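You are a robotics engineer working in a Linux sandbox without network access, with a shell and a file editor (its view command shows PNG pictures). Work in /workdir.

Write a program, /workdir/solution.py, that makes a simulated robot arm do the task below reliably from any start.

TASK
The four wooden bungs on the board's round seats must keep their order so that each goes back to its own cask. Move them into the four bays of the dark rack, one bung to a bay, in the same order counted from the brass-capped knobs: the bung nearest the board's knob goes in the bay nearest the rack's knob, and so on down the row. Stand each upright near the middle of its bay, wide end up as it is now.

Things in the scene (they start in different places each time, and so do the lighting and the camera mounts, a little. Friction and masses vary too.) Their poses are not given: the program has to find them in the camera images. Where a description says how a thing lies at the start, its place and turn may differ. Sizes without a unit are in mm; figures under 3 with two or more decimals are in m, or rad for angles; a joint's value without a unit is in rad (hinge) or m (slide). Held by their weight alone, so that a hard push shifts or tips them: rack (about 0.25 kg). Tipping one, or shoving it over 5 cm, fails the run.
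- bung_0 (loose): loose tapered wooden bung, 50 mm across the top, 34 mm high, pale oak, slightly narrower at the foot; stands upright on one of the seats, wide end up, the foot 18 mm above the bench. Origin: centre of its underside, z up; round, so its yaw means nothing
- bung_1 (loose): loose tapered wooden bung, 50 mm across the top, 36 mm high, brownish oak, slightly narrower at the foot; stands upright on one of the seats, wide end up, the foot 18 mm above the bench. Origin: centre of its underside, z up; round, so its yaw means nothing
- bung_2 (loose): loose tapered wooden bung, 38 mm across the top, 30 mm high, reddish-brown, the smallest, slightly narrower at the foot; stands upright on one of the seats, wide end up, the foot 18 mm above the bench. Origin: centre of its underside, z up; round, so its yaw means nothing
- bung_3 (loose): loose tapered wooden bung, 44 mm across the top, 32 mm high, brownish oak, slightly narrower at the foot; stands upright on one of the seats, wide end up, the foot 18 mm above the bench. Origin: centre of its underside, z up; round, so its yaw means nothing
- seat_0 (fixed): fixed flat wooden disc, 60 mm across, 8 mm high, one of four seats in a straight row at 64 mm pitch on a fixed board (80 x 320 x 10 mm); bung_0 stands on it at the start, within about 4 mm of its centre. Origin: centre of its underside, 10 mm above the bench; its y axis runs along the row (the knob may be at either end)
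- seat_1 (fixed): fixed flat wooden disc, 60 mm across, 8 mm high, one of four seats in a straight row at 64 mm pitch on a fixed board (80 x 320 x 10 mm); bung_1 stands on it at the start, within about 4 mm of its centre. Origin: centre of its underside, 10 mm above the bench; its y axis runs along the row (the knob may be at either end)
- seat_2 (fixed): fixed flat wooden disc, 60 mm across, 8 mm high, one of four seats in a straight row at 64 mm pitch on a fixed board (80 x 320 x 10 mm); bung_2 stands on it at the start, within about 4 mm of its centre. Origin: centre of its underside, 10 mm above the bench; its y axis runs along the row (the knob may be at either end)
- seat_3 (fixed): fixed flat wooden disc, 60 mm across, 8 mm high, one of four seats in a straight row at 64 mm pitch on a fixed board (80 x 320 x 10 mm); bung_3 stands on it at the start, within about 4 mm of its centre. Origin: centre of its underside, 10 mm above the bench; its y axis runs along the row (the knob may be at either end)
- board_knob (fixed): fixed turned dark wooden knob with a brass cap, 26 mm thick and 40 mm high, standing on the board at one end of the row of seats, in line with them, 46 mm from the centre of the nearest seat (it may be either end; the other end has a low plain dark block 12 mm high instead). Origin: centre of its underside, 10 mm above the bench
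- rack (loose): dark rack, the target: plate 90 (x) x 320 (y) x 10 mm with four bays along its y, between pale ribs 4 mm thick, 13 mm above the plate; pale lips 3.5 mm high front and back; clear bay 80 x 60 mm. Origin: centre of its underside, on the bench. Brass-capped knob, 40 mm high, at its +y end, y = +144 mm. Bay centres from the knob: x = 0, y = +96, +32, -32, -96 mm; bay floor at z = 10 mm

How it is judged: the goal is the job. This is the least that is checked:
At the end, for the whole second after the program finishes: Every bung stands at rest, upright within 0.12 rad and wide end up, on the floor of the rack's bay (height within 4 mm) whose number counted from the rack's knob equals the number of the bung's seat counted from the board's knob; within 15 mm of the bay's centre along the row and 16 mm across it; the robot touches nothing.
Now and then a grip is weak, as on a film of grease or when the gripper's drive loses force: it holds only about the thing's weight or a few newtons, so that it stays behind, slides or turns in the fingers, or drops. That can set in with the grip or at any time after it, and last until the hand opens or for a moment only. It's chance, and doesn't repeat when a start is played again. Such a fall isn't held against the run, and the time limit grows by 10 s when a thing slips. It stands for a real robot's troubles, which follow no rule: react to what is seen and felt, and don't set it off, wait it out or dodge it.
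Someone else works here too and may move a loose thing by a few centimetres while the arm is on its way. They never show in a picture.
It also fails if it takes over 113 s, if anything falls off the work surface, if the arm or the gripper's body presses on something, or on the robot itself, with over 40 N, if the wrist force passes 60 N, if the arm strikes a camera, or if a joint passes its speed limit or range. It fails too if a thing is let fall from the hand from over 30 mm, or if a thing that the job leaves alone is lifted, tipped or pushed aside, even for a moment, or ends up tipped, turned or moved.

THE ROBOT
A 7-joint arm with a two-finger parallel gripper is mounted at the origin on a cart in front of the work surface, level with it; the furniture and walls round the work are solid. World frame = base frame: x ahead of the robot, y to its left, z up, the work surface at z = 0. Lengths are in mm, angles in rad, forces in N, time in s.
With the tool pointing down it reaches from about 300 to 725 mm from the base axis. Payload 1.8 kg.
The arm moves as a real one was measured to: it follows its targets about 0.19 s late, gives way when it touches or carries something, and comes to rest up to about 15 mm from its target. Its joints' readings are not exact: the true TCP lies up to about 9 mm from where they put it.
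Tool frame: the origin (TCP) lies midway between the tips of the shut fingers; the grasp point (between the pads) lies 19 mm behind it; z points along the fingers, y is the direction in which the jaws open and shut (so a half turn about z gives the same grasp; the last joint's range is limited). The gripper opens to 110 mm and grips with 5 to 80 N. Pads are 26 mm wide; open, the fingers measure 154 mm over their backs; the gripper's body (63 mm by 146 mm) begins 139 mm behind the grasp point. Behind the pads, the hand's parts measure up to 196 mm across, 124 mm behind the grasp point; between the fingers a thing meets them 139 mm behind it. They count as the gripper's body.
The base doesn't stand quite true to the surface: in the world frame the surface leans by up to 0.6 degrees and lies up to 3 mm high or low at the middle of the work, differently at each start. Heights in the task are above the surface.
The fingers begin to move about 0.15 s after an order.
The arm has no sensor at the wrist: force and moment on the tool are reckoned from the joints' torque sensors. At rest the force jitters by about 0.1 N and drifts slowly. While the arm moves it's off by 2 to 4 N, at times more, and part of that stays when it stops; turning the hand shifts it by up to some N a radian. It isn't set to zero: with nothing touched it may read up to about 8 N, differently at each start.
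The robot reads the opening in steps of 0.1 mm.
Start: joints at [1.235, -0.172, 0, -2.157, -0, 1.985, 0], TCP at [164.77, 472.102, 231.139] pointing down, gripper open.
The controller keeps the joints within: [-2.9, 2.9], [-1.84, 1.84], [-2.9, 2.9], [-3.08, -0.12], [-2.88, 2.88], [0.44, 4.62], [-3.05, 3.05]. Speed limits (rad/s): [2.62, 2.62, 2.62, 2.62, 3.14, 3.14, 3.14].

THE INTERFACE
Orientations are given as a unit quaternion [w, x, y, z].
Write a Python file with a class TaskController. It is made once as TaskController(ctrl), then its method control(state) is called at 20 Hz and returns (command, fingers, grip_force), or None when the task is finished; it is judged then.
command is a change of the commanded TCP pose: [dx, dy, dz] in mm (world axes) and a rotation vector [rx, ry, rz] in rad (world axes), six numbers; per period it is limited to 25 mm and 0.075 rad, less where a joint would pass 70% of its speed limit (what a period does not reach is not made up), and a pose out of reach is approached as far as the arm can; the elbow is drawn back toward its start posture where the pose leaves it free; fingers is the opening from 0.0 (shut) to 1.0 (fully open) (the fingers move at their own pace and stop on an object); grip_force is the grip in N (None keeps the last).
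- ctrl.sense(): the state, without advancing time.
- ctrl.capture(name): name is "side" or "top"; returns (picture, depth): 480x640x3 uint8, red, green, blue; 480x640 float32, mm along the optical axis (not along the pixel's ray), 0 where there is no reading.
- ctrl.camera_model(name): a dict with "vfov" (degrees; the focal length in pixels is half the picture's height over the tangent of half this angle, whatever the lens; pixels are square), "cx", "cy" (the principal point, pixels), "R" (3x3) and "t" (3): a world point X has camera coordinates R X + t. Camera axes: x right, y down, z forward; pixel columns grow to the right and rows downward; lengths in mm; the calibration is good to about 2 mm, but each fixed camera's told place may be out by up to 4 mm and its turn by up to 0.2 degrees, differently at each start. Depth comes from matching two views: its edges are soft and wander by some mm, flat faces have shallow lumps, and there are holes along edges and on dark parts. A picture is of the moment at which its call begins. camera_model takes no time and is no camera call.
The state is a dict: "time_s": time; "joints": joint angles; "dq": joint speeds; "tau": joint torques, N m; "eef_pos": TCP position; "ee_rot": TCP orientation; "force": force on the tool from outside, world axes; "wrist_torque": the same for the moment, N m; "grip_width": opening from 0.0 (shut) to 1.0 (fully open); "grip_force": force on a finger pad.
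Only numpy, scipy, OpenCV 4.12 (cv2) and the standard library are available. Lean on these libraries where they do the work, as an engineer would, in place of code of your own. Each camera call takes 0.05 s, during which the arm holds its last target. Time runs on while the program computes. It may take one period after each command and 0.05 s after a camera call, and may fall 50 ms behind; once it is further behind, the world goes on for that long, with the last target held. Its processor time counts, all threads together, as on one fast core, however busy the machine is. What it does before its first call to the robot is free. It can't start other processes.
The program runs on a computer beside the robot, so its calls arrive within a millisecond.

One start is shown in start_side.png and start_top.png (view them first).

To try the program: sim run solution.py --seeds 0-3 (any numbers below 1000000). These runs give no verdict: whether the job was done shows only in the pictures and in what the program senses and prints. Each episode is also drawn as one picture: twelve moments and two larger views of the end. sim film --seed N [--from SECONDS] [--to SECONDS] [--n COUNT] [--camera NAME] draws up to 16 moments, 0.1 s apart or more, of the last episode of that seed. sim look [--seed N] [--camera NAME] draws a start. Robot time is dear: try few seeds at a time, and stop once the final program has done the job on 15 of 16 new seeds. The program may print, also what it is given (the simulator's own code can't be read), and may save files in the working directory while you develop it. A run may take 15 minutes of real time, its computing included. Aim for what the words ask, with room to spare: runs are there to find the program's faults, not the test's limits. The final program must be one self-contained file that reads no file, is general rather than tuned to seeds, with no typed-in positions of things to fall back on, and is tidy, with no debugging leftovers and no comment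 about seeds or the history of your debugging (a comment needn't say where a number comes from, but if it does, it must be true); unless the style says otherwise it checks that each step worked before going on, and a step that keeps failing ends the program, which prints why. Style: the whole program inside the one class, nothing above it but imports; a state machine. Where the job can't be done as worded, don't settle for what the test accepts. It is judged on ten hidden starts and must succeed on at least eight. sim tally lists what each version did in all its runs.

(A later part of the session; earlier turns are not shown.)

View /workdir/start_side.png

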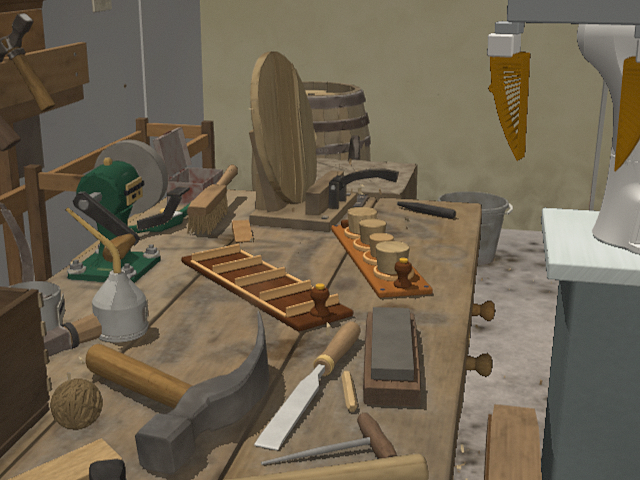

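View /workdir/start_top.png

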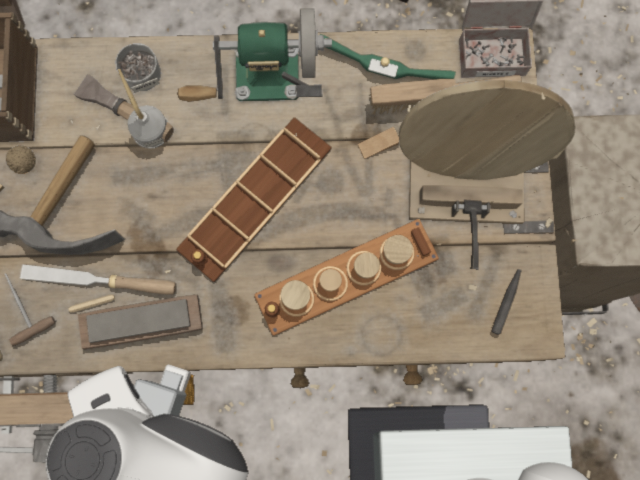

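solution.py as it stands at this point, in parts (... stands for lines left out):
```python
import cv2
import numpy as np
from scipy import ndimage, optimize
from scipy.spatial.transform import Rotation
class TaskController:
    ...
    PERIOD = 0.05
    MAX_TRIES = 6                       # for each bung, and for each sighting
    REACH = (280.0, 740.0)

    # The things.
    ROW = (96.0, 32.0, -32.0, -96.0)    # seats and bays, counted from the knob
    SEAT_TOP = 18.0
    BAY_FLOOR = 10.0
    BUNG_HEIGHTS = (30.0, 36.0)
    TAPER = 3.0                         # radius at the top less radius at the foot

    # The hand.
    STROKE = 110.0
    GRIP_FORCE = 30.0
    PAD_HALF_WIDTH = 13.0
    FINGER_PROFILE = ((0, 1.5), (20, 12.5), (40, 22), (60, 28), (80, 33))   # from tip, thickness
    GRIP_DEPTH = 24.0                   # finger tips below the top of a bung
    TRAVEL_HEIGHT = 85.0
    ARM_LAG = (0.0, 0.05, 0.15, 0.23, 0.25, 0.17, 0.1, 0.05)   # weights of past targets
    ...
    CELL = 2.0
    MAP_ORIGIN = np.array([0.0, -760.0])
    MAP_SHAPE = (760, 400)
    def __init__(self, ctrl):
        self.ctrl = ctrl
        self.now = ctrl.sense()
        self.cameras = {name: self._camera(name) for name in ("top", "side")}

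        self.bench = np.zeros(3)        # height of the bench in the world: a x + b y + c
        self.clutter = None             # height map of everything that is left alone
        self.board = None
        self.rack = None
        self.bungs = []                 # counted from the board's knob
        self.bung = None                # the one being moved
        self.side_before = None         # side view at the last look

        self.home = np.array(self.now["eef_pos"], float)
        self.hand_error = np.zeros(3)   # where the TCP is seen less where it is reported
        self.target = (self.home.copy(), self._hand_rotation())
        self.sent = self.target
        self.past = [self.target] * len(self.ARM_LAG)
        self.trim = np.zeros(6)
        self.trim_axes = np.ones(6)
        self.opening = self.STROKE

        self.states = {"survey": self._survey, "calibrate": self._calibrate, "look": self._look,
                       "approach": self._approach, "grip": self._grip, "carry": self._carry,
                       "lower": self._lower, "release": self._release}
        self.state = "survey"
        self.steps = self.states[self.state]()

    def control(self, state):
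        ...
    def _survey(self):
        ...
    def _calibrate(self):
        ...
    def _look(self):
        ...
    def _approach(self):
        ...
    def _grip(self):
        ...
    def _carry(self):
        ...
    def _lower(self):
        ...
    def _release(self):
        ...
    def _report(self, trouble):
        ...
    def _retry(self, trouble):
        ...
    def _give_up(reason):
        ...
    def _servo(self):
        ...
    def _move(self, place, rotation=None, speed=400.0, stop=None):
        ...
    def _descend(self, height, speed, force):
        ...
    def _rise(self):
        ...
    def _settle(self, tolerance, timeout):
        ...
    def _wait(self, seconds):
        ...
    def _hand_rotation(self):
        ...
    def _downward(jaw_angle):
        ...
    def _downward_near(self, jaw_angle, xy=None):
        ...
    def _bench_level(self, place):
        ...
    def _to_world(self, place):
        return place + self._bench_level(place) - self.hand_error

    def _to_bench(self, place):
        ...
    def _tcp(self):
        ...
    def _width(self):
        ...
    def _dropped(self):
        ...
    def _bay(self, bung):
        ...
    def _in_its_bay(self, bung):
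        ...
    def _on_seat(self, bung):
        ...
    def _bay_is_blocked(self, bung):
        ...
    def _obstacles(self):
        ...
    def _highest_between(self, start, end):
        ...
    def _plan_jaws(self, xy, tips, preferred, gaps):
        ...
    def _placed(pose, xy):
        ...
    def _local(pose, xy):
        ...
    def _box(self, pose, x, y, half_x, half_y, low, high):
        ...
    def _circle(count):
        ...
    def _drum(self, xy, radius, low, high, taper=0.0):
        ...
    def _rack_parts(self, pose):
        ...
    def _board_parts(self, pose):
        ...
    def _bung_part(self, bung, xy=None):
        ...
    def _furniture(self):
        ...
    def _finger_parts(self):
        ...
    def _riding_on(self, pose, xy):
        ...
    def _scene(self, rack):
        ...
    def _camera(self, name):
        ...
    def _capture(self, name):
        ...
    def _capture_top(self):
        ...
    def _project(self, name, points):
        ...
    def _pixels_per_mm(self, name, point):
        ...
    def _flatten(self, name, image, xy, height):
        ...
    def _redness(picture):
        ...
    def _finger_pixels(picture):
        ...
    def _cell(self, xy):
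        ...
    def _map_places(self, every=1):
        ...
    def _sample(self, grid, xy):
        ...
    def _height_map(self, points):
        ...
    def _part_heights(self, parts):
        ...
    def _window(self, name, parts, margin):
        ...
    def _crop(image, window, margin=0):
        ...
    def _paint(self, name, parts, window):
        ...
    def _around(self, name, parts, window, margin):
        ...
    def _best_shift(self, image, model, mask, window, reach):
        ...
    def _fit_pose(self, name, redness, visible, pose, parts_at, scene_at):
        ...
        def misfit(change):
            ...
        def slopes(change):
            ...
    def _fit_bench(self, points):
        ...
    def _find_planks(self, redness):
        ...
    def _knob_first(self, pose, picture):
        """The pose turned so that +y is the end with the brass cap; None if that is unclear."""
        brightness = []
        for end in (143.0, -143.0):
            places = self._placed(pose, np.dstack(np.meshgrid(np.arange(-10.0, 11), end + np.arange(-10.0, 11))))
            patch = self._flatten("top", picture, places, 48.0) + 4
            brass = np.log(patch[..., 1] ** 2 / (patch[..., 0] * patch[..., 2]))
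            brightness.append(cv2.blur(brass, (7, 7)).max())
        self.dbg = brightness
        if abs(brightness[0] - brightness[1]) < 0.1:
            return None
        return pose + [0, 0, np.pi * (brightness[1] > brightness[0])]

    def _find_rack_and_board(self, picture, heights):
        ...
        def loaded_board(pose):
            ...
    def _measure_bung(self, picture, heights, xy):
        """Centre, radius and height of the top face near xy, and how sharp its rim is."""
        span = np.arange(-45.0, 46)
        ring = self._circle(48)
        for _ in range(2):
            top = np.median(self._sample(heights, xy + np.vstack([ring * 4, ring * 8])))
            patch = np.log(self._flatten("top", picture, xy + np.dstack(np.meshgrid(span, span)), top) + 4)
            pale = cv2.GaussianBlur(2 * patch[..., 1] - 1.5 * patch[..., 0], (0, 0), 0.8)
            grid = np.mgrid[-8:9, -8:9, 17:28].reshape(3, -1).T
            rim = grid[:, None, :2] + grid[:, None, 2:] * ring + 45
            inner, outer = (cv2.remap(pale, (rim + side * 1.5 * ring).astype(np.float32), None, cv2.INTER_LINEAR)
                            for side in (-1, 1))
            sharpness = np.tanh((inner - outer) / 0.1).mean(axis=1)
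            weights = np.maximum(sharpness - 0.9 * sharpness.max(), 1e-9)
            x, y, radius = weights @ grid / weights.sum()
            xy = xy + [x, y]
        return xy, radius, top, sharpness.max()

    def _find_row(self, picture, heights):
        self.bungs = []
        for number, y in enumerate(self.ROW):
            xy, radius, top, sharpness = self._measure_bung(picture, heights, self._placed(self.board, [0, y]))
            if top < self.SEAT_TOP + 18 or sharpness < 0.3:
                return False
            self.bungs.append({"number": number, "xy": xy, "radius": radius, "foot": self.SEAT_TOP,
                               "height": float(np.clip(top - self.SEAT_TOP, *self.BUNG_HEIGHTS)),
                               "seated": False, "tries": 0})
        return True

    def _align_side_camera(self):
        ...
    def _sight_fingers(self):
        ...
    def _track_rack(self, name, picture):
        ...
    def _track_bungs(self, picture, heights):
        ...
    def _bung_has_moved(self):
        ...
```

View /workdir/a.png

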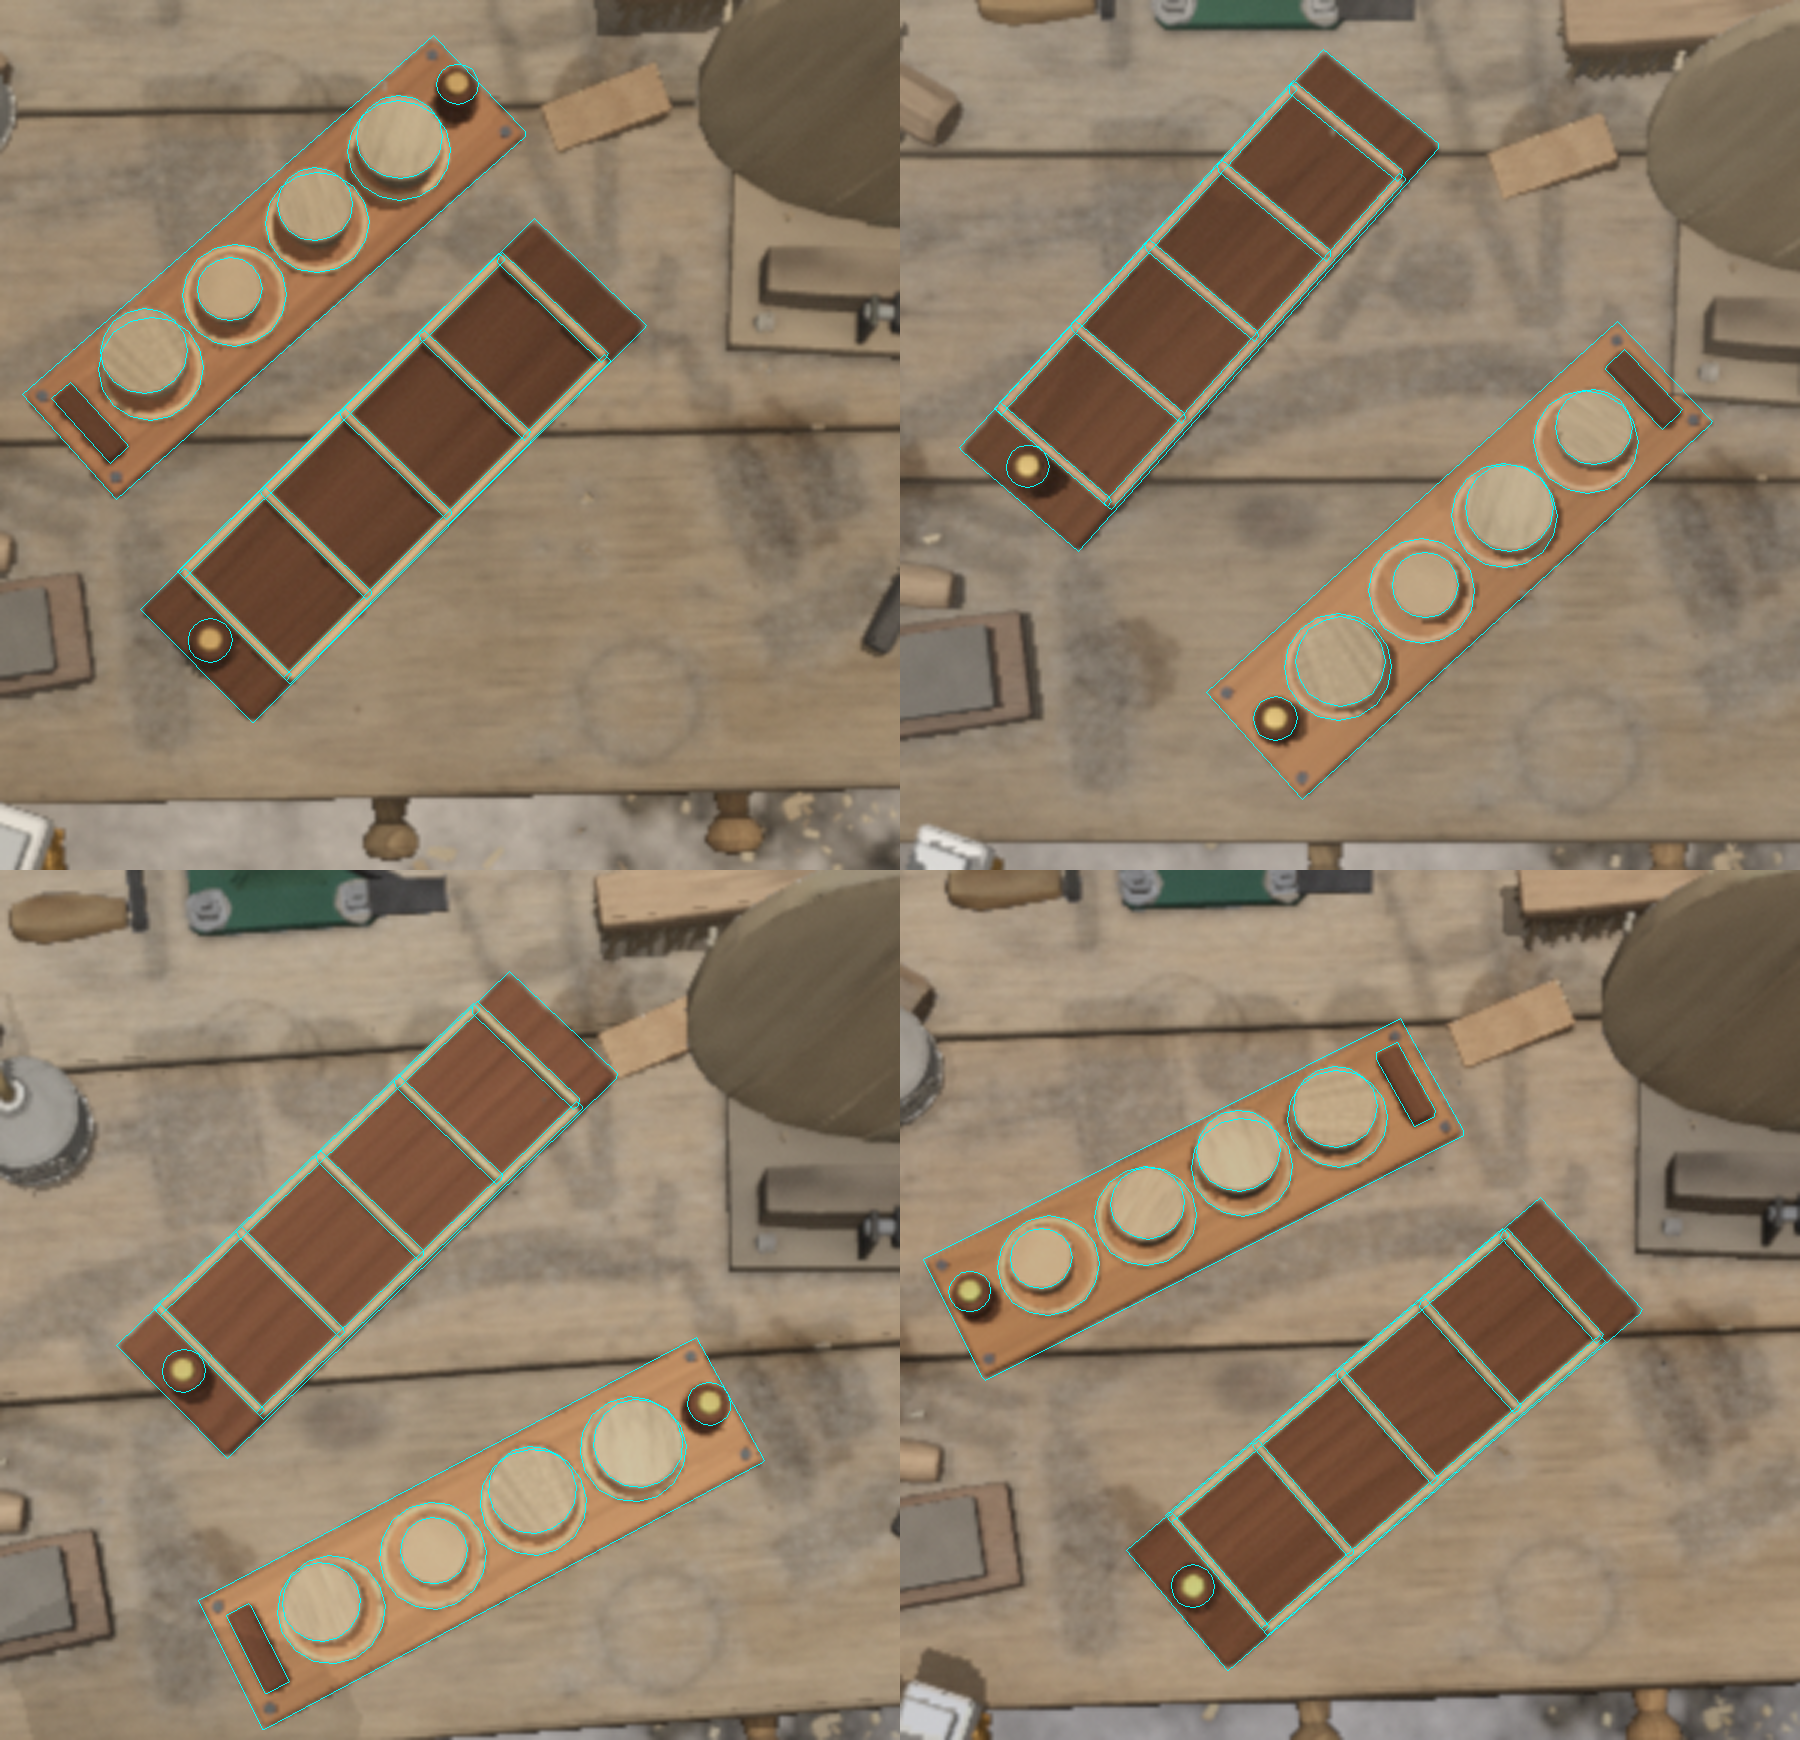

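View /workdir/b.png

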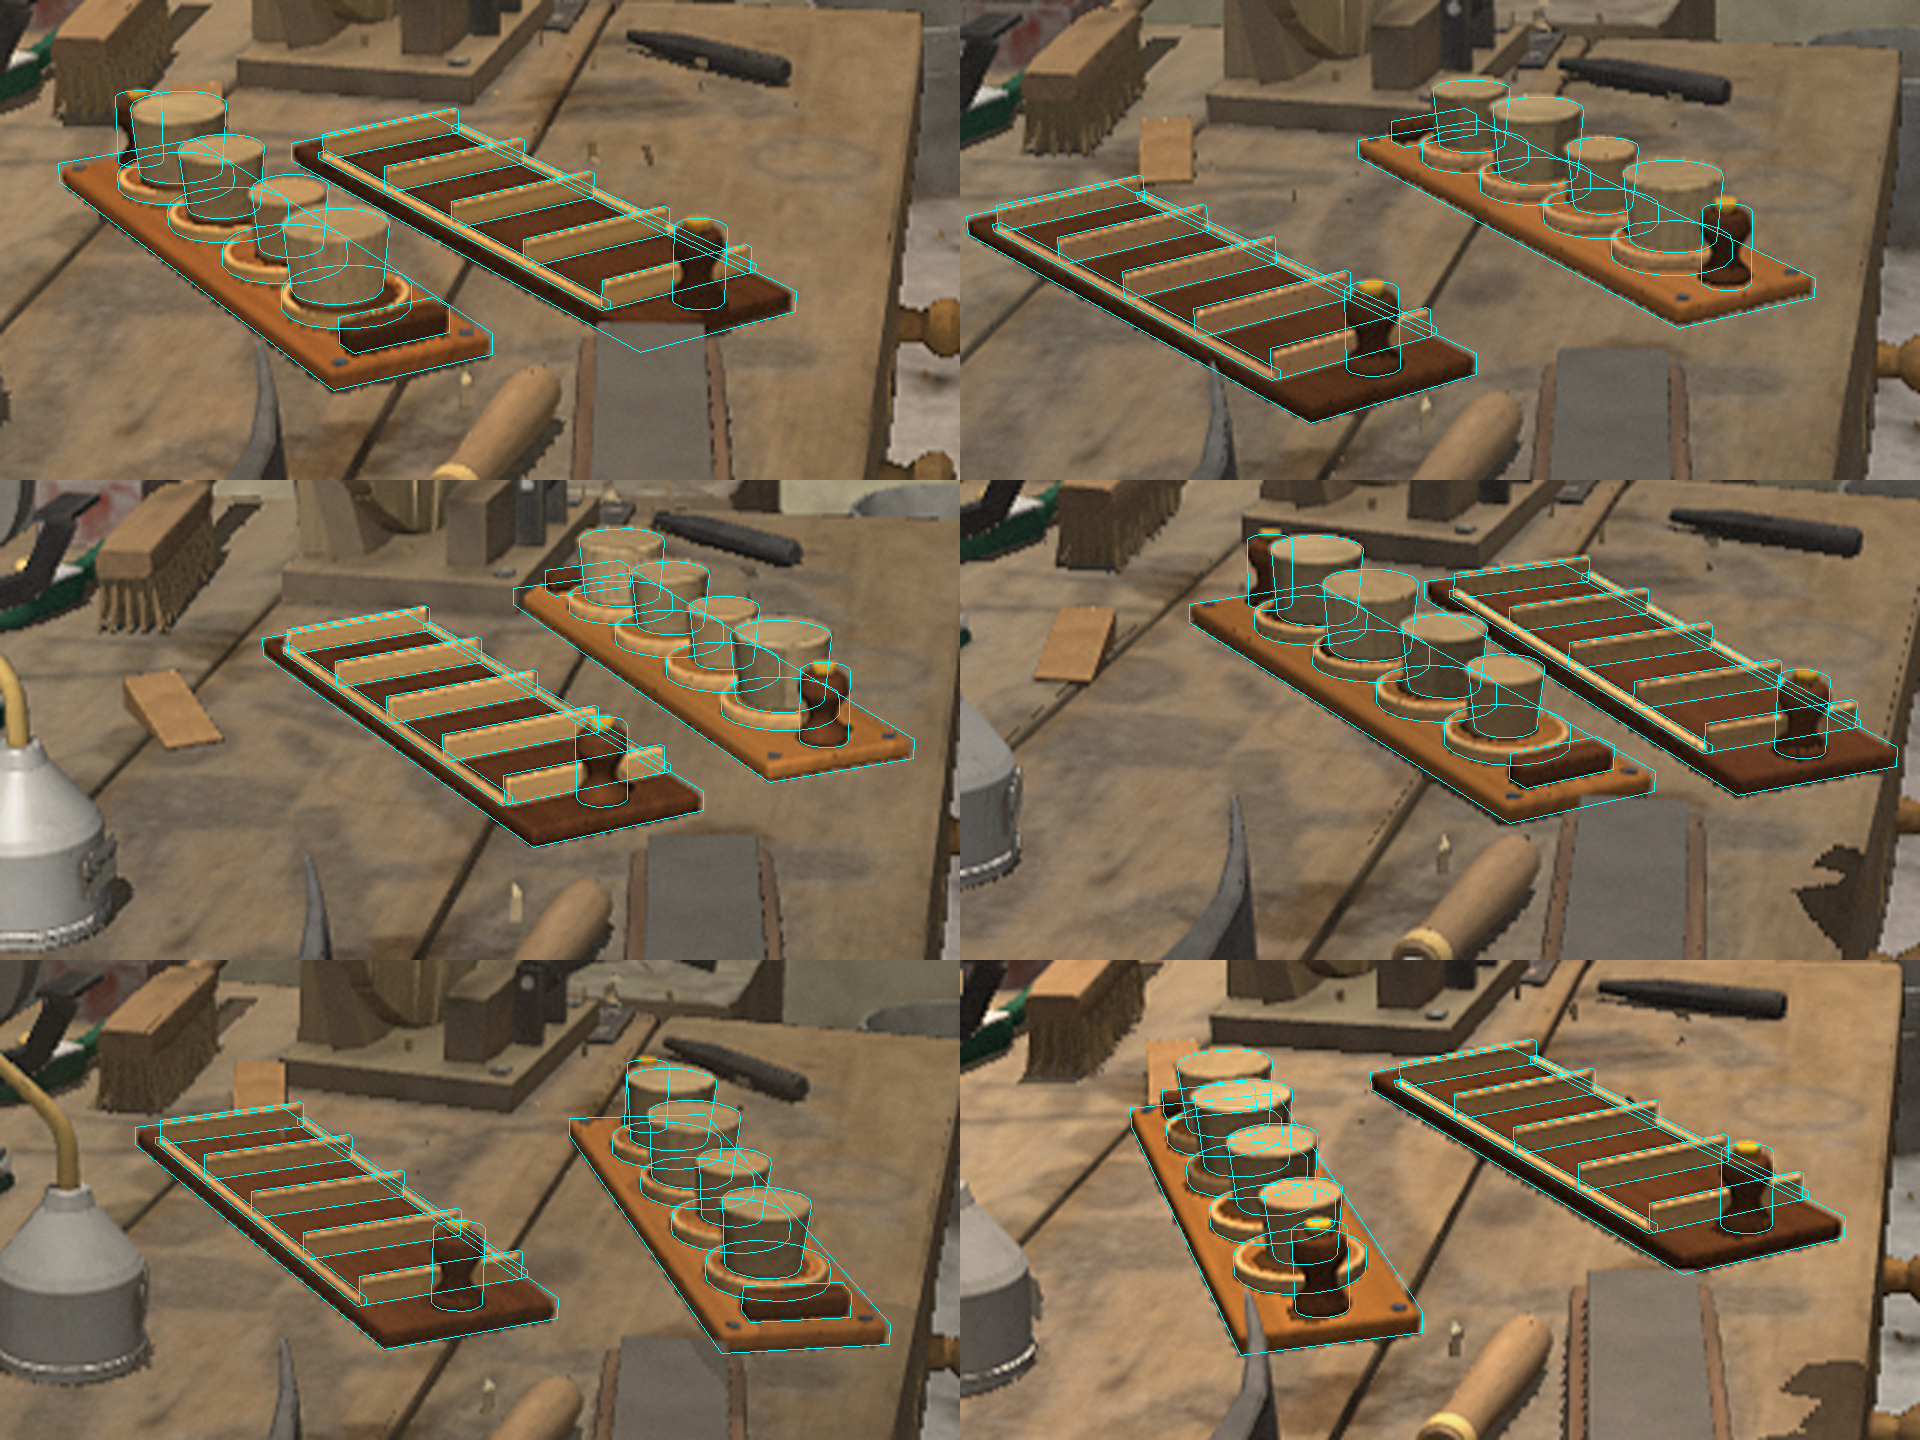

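```bash
cd /workdir; python3 - <<'E'
s=open('solution.py').read()
s=s.replace("    BUNG_HEIGHTS = (30.0, 36.0)\n","    BUNG_RADII = (19.0, 22.0, 25.0)\n    BUNG_HEIGHTS = (30.0, 32.0, 35.0)\n")
s=s.replace('float(np.clip(top - self.SEAT_TOP, *self.BUNG_HEIGHTS))','np.interp(radius, self.BUNG_RADII, self.BUNG_HEIGHTS)')
s=s.replace("        self.dbg = brightness\n","")
s=s.replace("return xy, radius, top, sharpness.max()","return xy, radius + 0.6, top, sharpness.max()").replace("-8:9, -8:9, 17:28","-8:9, -8:9, 16:28")
open('solution.py','w').write(s)
E
cat > wrap.py <<'E'

import pickle, os, time
np.set_printoptions(precision=1,suppress=True,linewidth=170)
Base=TaskController
class TaskController(Base):
    VERB=True
    def __init__(s,c):
        s.log=[];s.tag='%d'%(time.time_ns()//1000%10**9);s.n=0;s.prev=None;s.lines=[]
        super().__init__(c)
    def P(s,*a): s.lines.append(' '.join(str(x) for x in a))
    def control(s,st):
        try: r=super().control(st)
        except Exception:
            s.dump();raise
        if s.state!=s.prev:
            s.P('%.1f'%s.now['time_s'],s.state,'tcp',s._tcp(),'err',s.now['eef_pos']-s.target[0],'w %.1f'%s._width(),'gf %.1f'%s.now['grip_force'],'F',s.now['force'],'trim',s.trim[:3],
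              ('hang %.1f'%s.bung.get('hang',0)) if s.bung else '');s.prev=s.state
        s.log.append((s.now['time_s'],s.state,s.target[0].copy(),s.now['eef_pos'].copy(),s.now['force'].copy(),s._width(),s.now['grip_force'],s.trim.copy(),s.now['joints'].copy()))
        if r is None: s.dump()
        return r
    def dump(s):
        print('tag',s.tag,'final',[s._local(s.rack,b['xy'])-[0,s.ROW[b['number']]] for b in s.bungs])
        pickle.dump(s.log,open('logs/%s.pkl'%s.tag,'wb'));open('logs/%s.txt'%s.tag,'w').write('\n'.join(s.lines)+'\n')
    def _fit_pose(s,*a):
        r=super()._fit_pose(*a)
        s.P('    fit',a[0],'%.2f'%r[0],None if s.rack is None else (r[1]-s.rack)*[1,1,100]);return r
    def _best_shift(s,*a):
        r=super()._best_shift(*a)
        if a[-1]!=40: s.P('    shift','%.2f'%r[0],r[1])
        return r
    def _sight_fingers(s):
        r=super()._sight_fingers();s.P('    hand',r,s.hand_error);return r
    def _track_bungs(s,p,h):
        r=super()._track_bungs(p,h);s.n+=1
        if s.bung and not s.bung['seated'] or not r:
            pickle.dump(dict(p=p.astype('f2'),h=h,side=s.ctrl.capture('side'),me={k:v for k,v in s.__dict__.items() if k in('bench','clutter','board','rack','bungs','cameras','hand_error')}),open('logs/%s_%d.look'%(s.tag,s.n),'wb'))
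        s.P('    bungs',r,[(s._local(s.rack,b['xy'])-[0,s.ROW[b['number']]],round(float(b['foot'])),round(float(2*b['radius']))) for b in s.bungs]);return r
    def _plan_jaws(s,*a):
        r=super()._plan_jaws(*a);s.P('    jaws swing %.0f open %.0f'%(np.degrees(r[0]-a[2]),r[1]));return r
    def _bung_has_moved(s):
        r=super()._bung_has_moved();e=s.hand_error.copy()
        seen=s._finger_pixels(s._capture('side')[0]);f=s._finger_parts();tips=[(c[:16],x) for c,x in f];w=s._window('side',tips,6)
        s._best_shift(seen,s._paint('side',f,w),s._around('side',tips,w,4),w,10)
        return r
E
mkdir -p logs; cat > dev.sh <<'E'
cat solution.py wrap.py ${2:-} > dev.py; sim run dev.py --seeds $1
E
bash dev.sh 0-1; cat logs/*.txt
```

```text
seed 0: ran (8.31 s, 0.36 s of it while the program computed)
  peaks (forces smoothed over 0.04 s; joint_speed as a share of its limit): {'wrist_N': 1.44, 'joint_speed': 0.63}
  printed:
    Stopping: cannot see the fingers in both cameras.
    tag 809365369 final [array([-204.2,   16.9]), array([-211.8,   18.2]), array([-219.5,   19.6]), array([-225.9,   16.6])]
seed 1: ran (8.11 s, 0.41 s of it while the program computed)
  peaks (forces smoothed over 0.04 s; joint_speed as a share of its limit): {'wrist_N': 1.43, 'joint_speed': 0.66}
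  printed:
    Stopping: cannot see the fingers in both cameras.
    tag 809466299 final [array([ 125.9, -227. ]), array([ 133.2, -102.3]), array([132.7,  30. ]), array([141.3, 152.6])]
seed 0 drawn, picture: /workdir/pics/film_12_0.png
seed 1 drawn, picture: /workdir/pics/film_12_1.png
2 run
    fit top 0.98 None
    fit top 0.53 None
    fit top 0.91 None
    shift 0.85 [2.8 5.1]
0.6 calibrate tcp [165.3 472.5 228.3] err [-0.8  0.4  0.3] w 109.9 gf 0.0 F [ 1.9  2.1 -4. ] trim [-0. -0.  0.] 
    shift 0.00 [-17. -17.]
    hand False [0. 0. 0.]
    shift 0.00 [-17. -17.]
    hand False [0. 0. 0.]
    shift 0.00 [-17. -17.]
    hand False [0. 0. 0.]
    shift 0.00 [-17. -17.]
    hand False [0. 0. 0.]
    shift 0.00 [-17. -17.]
    hand False [0. 0. 0.]
    shift 0.00 [-17. -17.]
    hand False [0. 0. 0.]
7.0 failed tcp [502.1 290.6 168.5] err [ 0.3  0.1 -1.5] w 30.0 gf 0.0 F [ 3.1  0.4 -0.8] trim [-3.  -4.   3.6] 
    fit top 0.98 None
    fit top 0.54 None
    fit top 0.89 None
    shift 0.79 [-0.  -1.9]
0.6 calibrate tcp [165.3 472.5 230.2] err [-0.8  0.4  0.3] w 109.9 gf 0.0 F [-0.2 -3.4 -1.3] trim [-0.  0. -0.] 
    shift 0.00 [-17. -17.]
    hand False [0. 0. 0.]
    shift 0.00 [-17. -17.]
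    hand False [0. 0. 0.]
    shift 0.00 [-17. -17.]
    hand False [0. 0. 0.]
    shift 0.00 [-17. -17.]
    hand False [0. 0. 0.]
    shift 0.00 [-17. -17.]
    hand False [0. 0. 0.]
    shift 0.00 [-17. -17.]
    hand False [0. 0. 0.]
6.8 failed tcp [505.6 325.  169.5] err [-0.6  0.1 -0.5] w 30.0 gf 0.0 F [-2.7 -3.4 -4.2] trim [ 3.6 -6.1  0.9]
```

View /workdir/pics/film_12_0.png

```bash
cd /workdir; python3 - <<'E'
import pickle,numpy as np,cv2
s=pickle.load(open('d2/s02.pkl','rb'));im=s['top'][0]
print(im[228:250:2,266:288:3].tolist())
cv2.imwrite('a.png',cv2.resize(im[200:280,230:320,::-1],None,fx=8,fy=8,interpolation=cv2.INTER_NEAREST))
E
```

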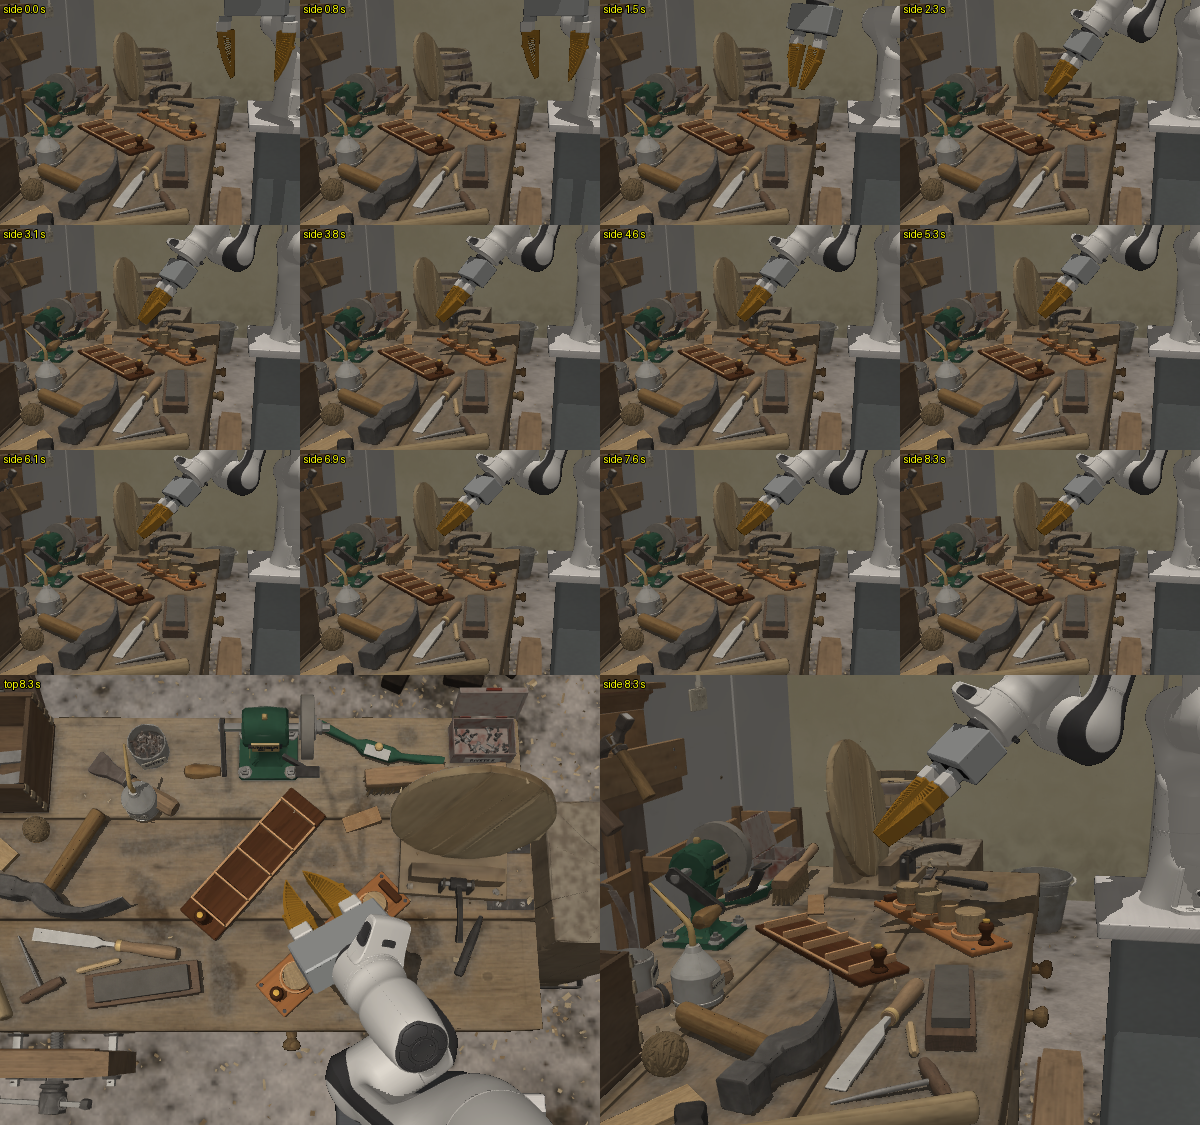

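```text
[[[93, 63, 39], [123, 93, 65], [204, 175, 131], [73, 48, 34], [111, 70, 51], [110, 71, 52], [110, 72, 51], [114, 75, 53]], [[80, 58, 27], [81, 59, 30], [144, 116, 80], [127, 98, 70], [89, 58, 41], [109, 70, 50], [112, 73, 51], [110, 71, 50]], [[103, 76, 38], [96, 70, 34], [98, 73, 36], [95, 71, 40], [65, 42, 25], [110, 73, 52], [109, 71, 50], [107, 69, 48]], [[105, 77, 38], [99, 73, 36], [97, 71, 36], [100, 73, 36], [83, 61, 31], [81, 53, 35], [108, 70, 49], [114, 74, 53]], [[88, 67, 36], [105, 77, 40], [105, 77, 39], [101, 75, 38], [86, 62, 30], [78, 56, 31], [110, 72, 50], [115, 75, 54]], [[82, 74, 63], [111, 82, 42], [93, 68, 33], [98, 73, 37], [83, 61, 30], [82, 60, 28], [92, 60, 42], [109, 70, 49]], [[75, 74, 72], [94, 75, 50], [105, 77, 39], [97, 72, 38], [82, 60, 29], [86, 63, 31], [96, 71, 49], [91, 59, 41]], [[75, 76, 72], [76, 74, 70], [109, 81, 42], [100, 74, 38], [82, 60, 30], [87, 64, 31], [140, 112, 76], [74, 49, 33]], [[76, 75, 73], [75, 75, 72], [98, 80, 56], [96, 70, 34], [85, 63, 33], [92, 67, 34], [107, 82, 49], [174, 146, 108]], [[76, 76, 73], [77, 76, 73], [77, 74, 70], [83, 62, 34], [86, 63, 33], [95, 71, 36], [94, 69, 36], [215, 186, 142]], [[118, 115, 109], [90, 89, 85], [77, 76, 73], [77, 70, 62], [91, 66, 32], [97, 71, 36], [93, 68, 35], [137, 112, 79]]]
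```

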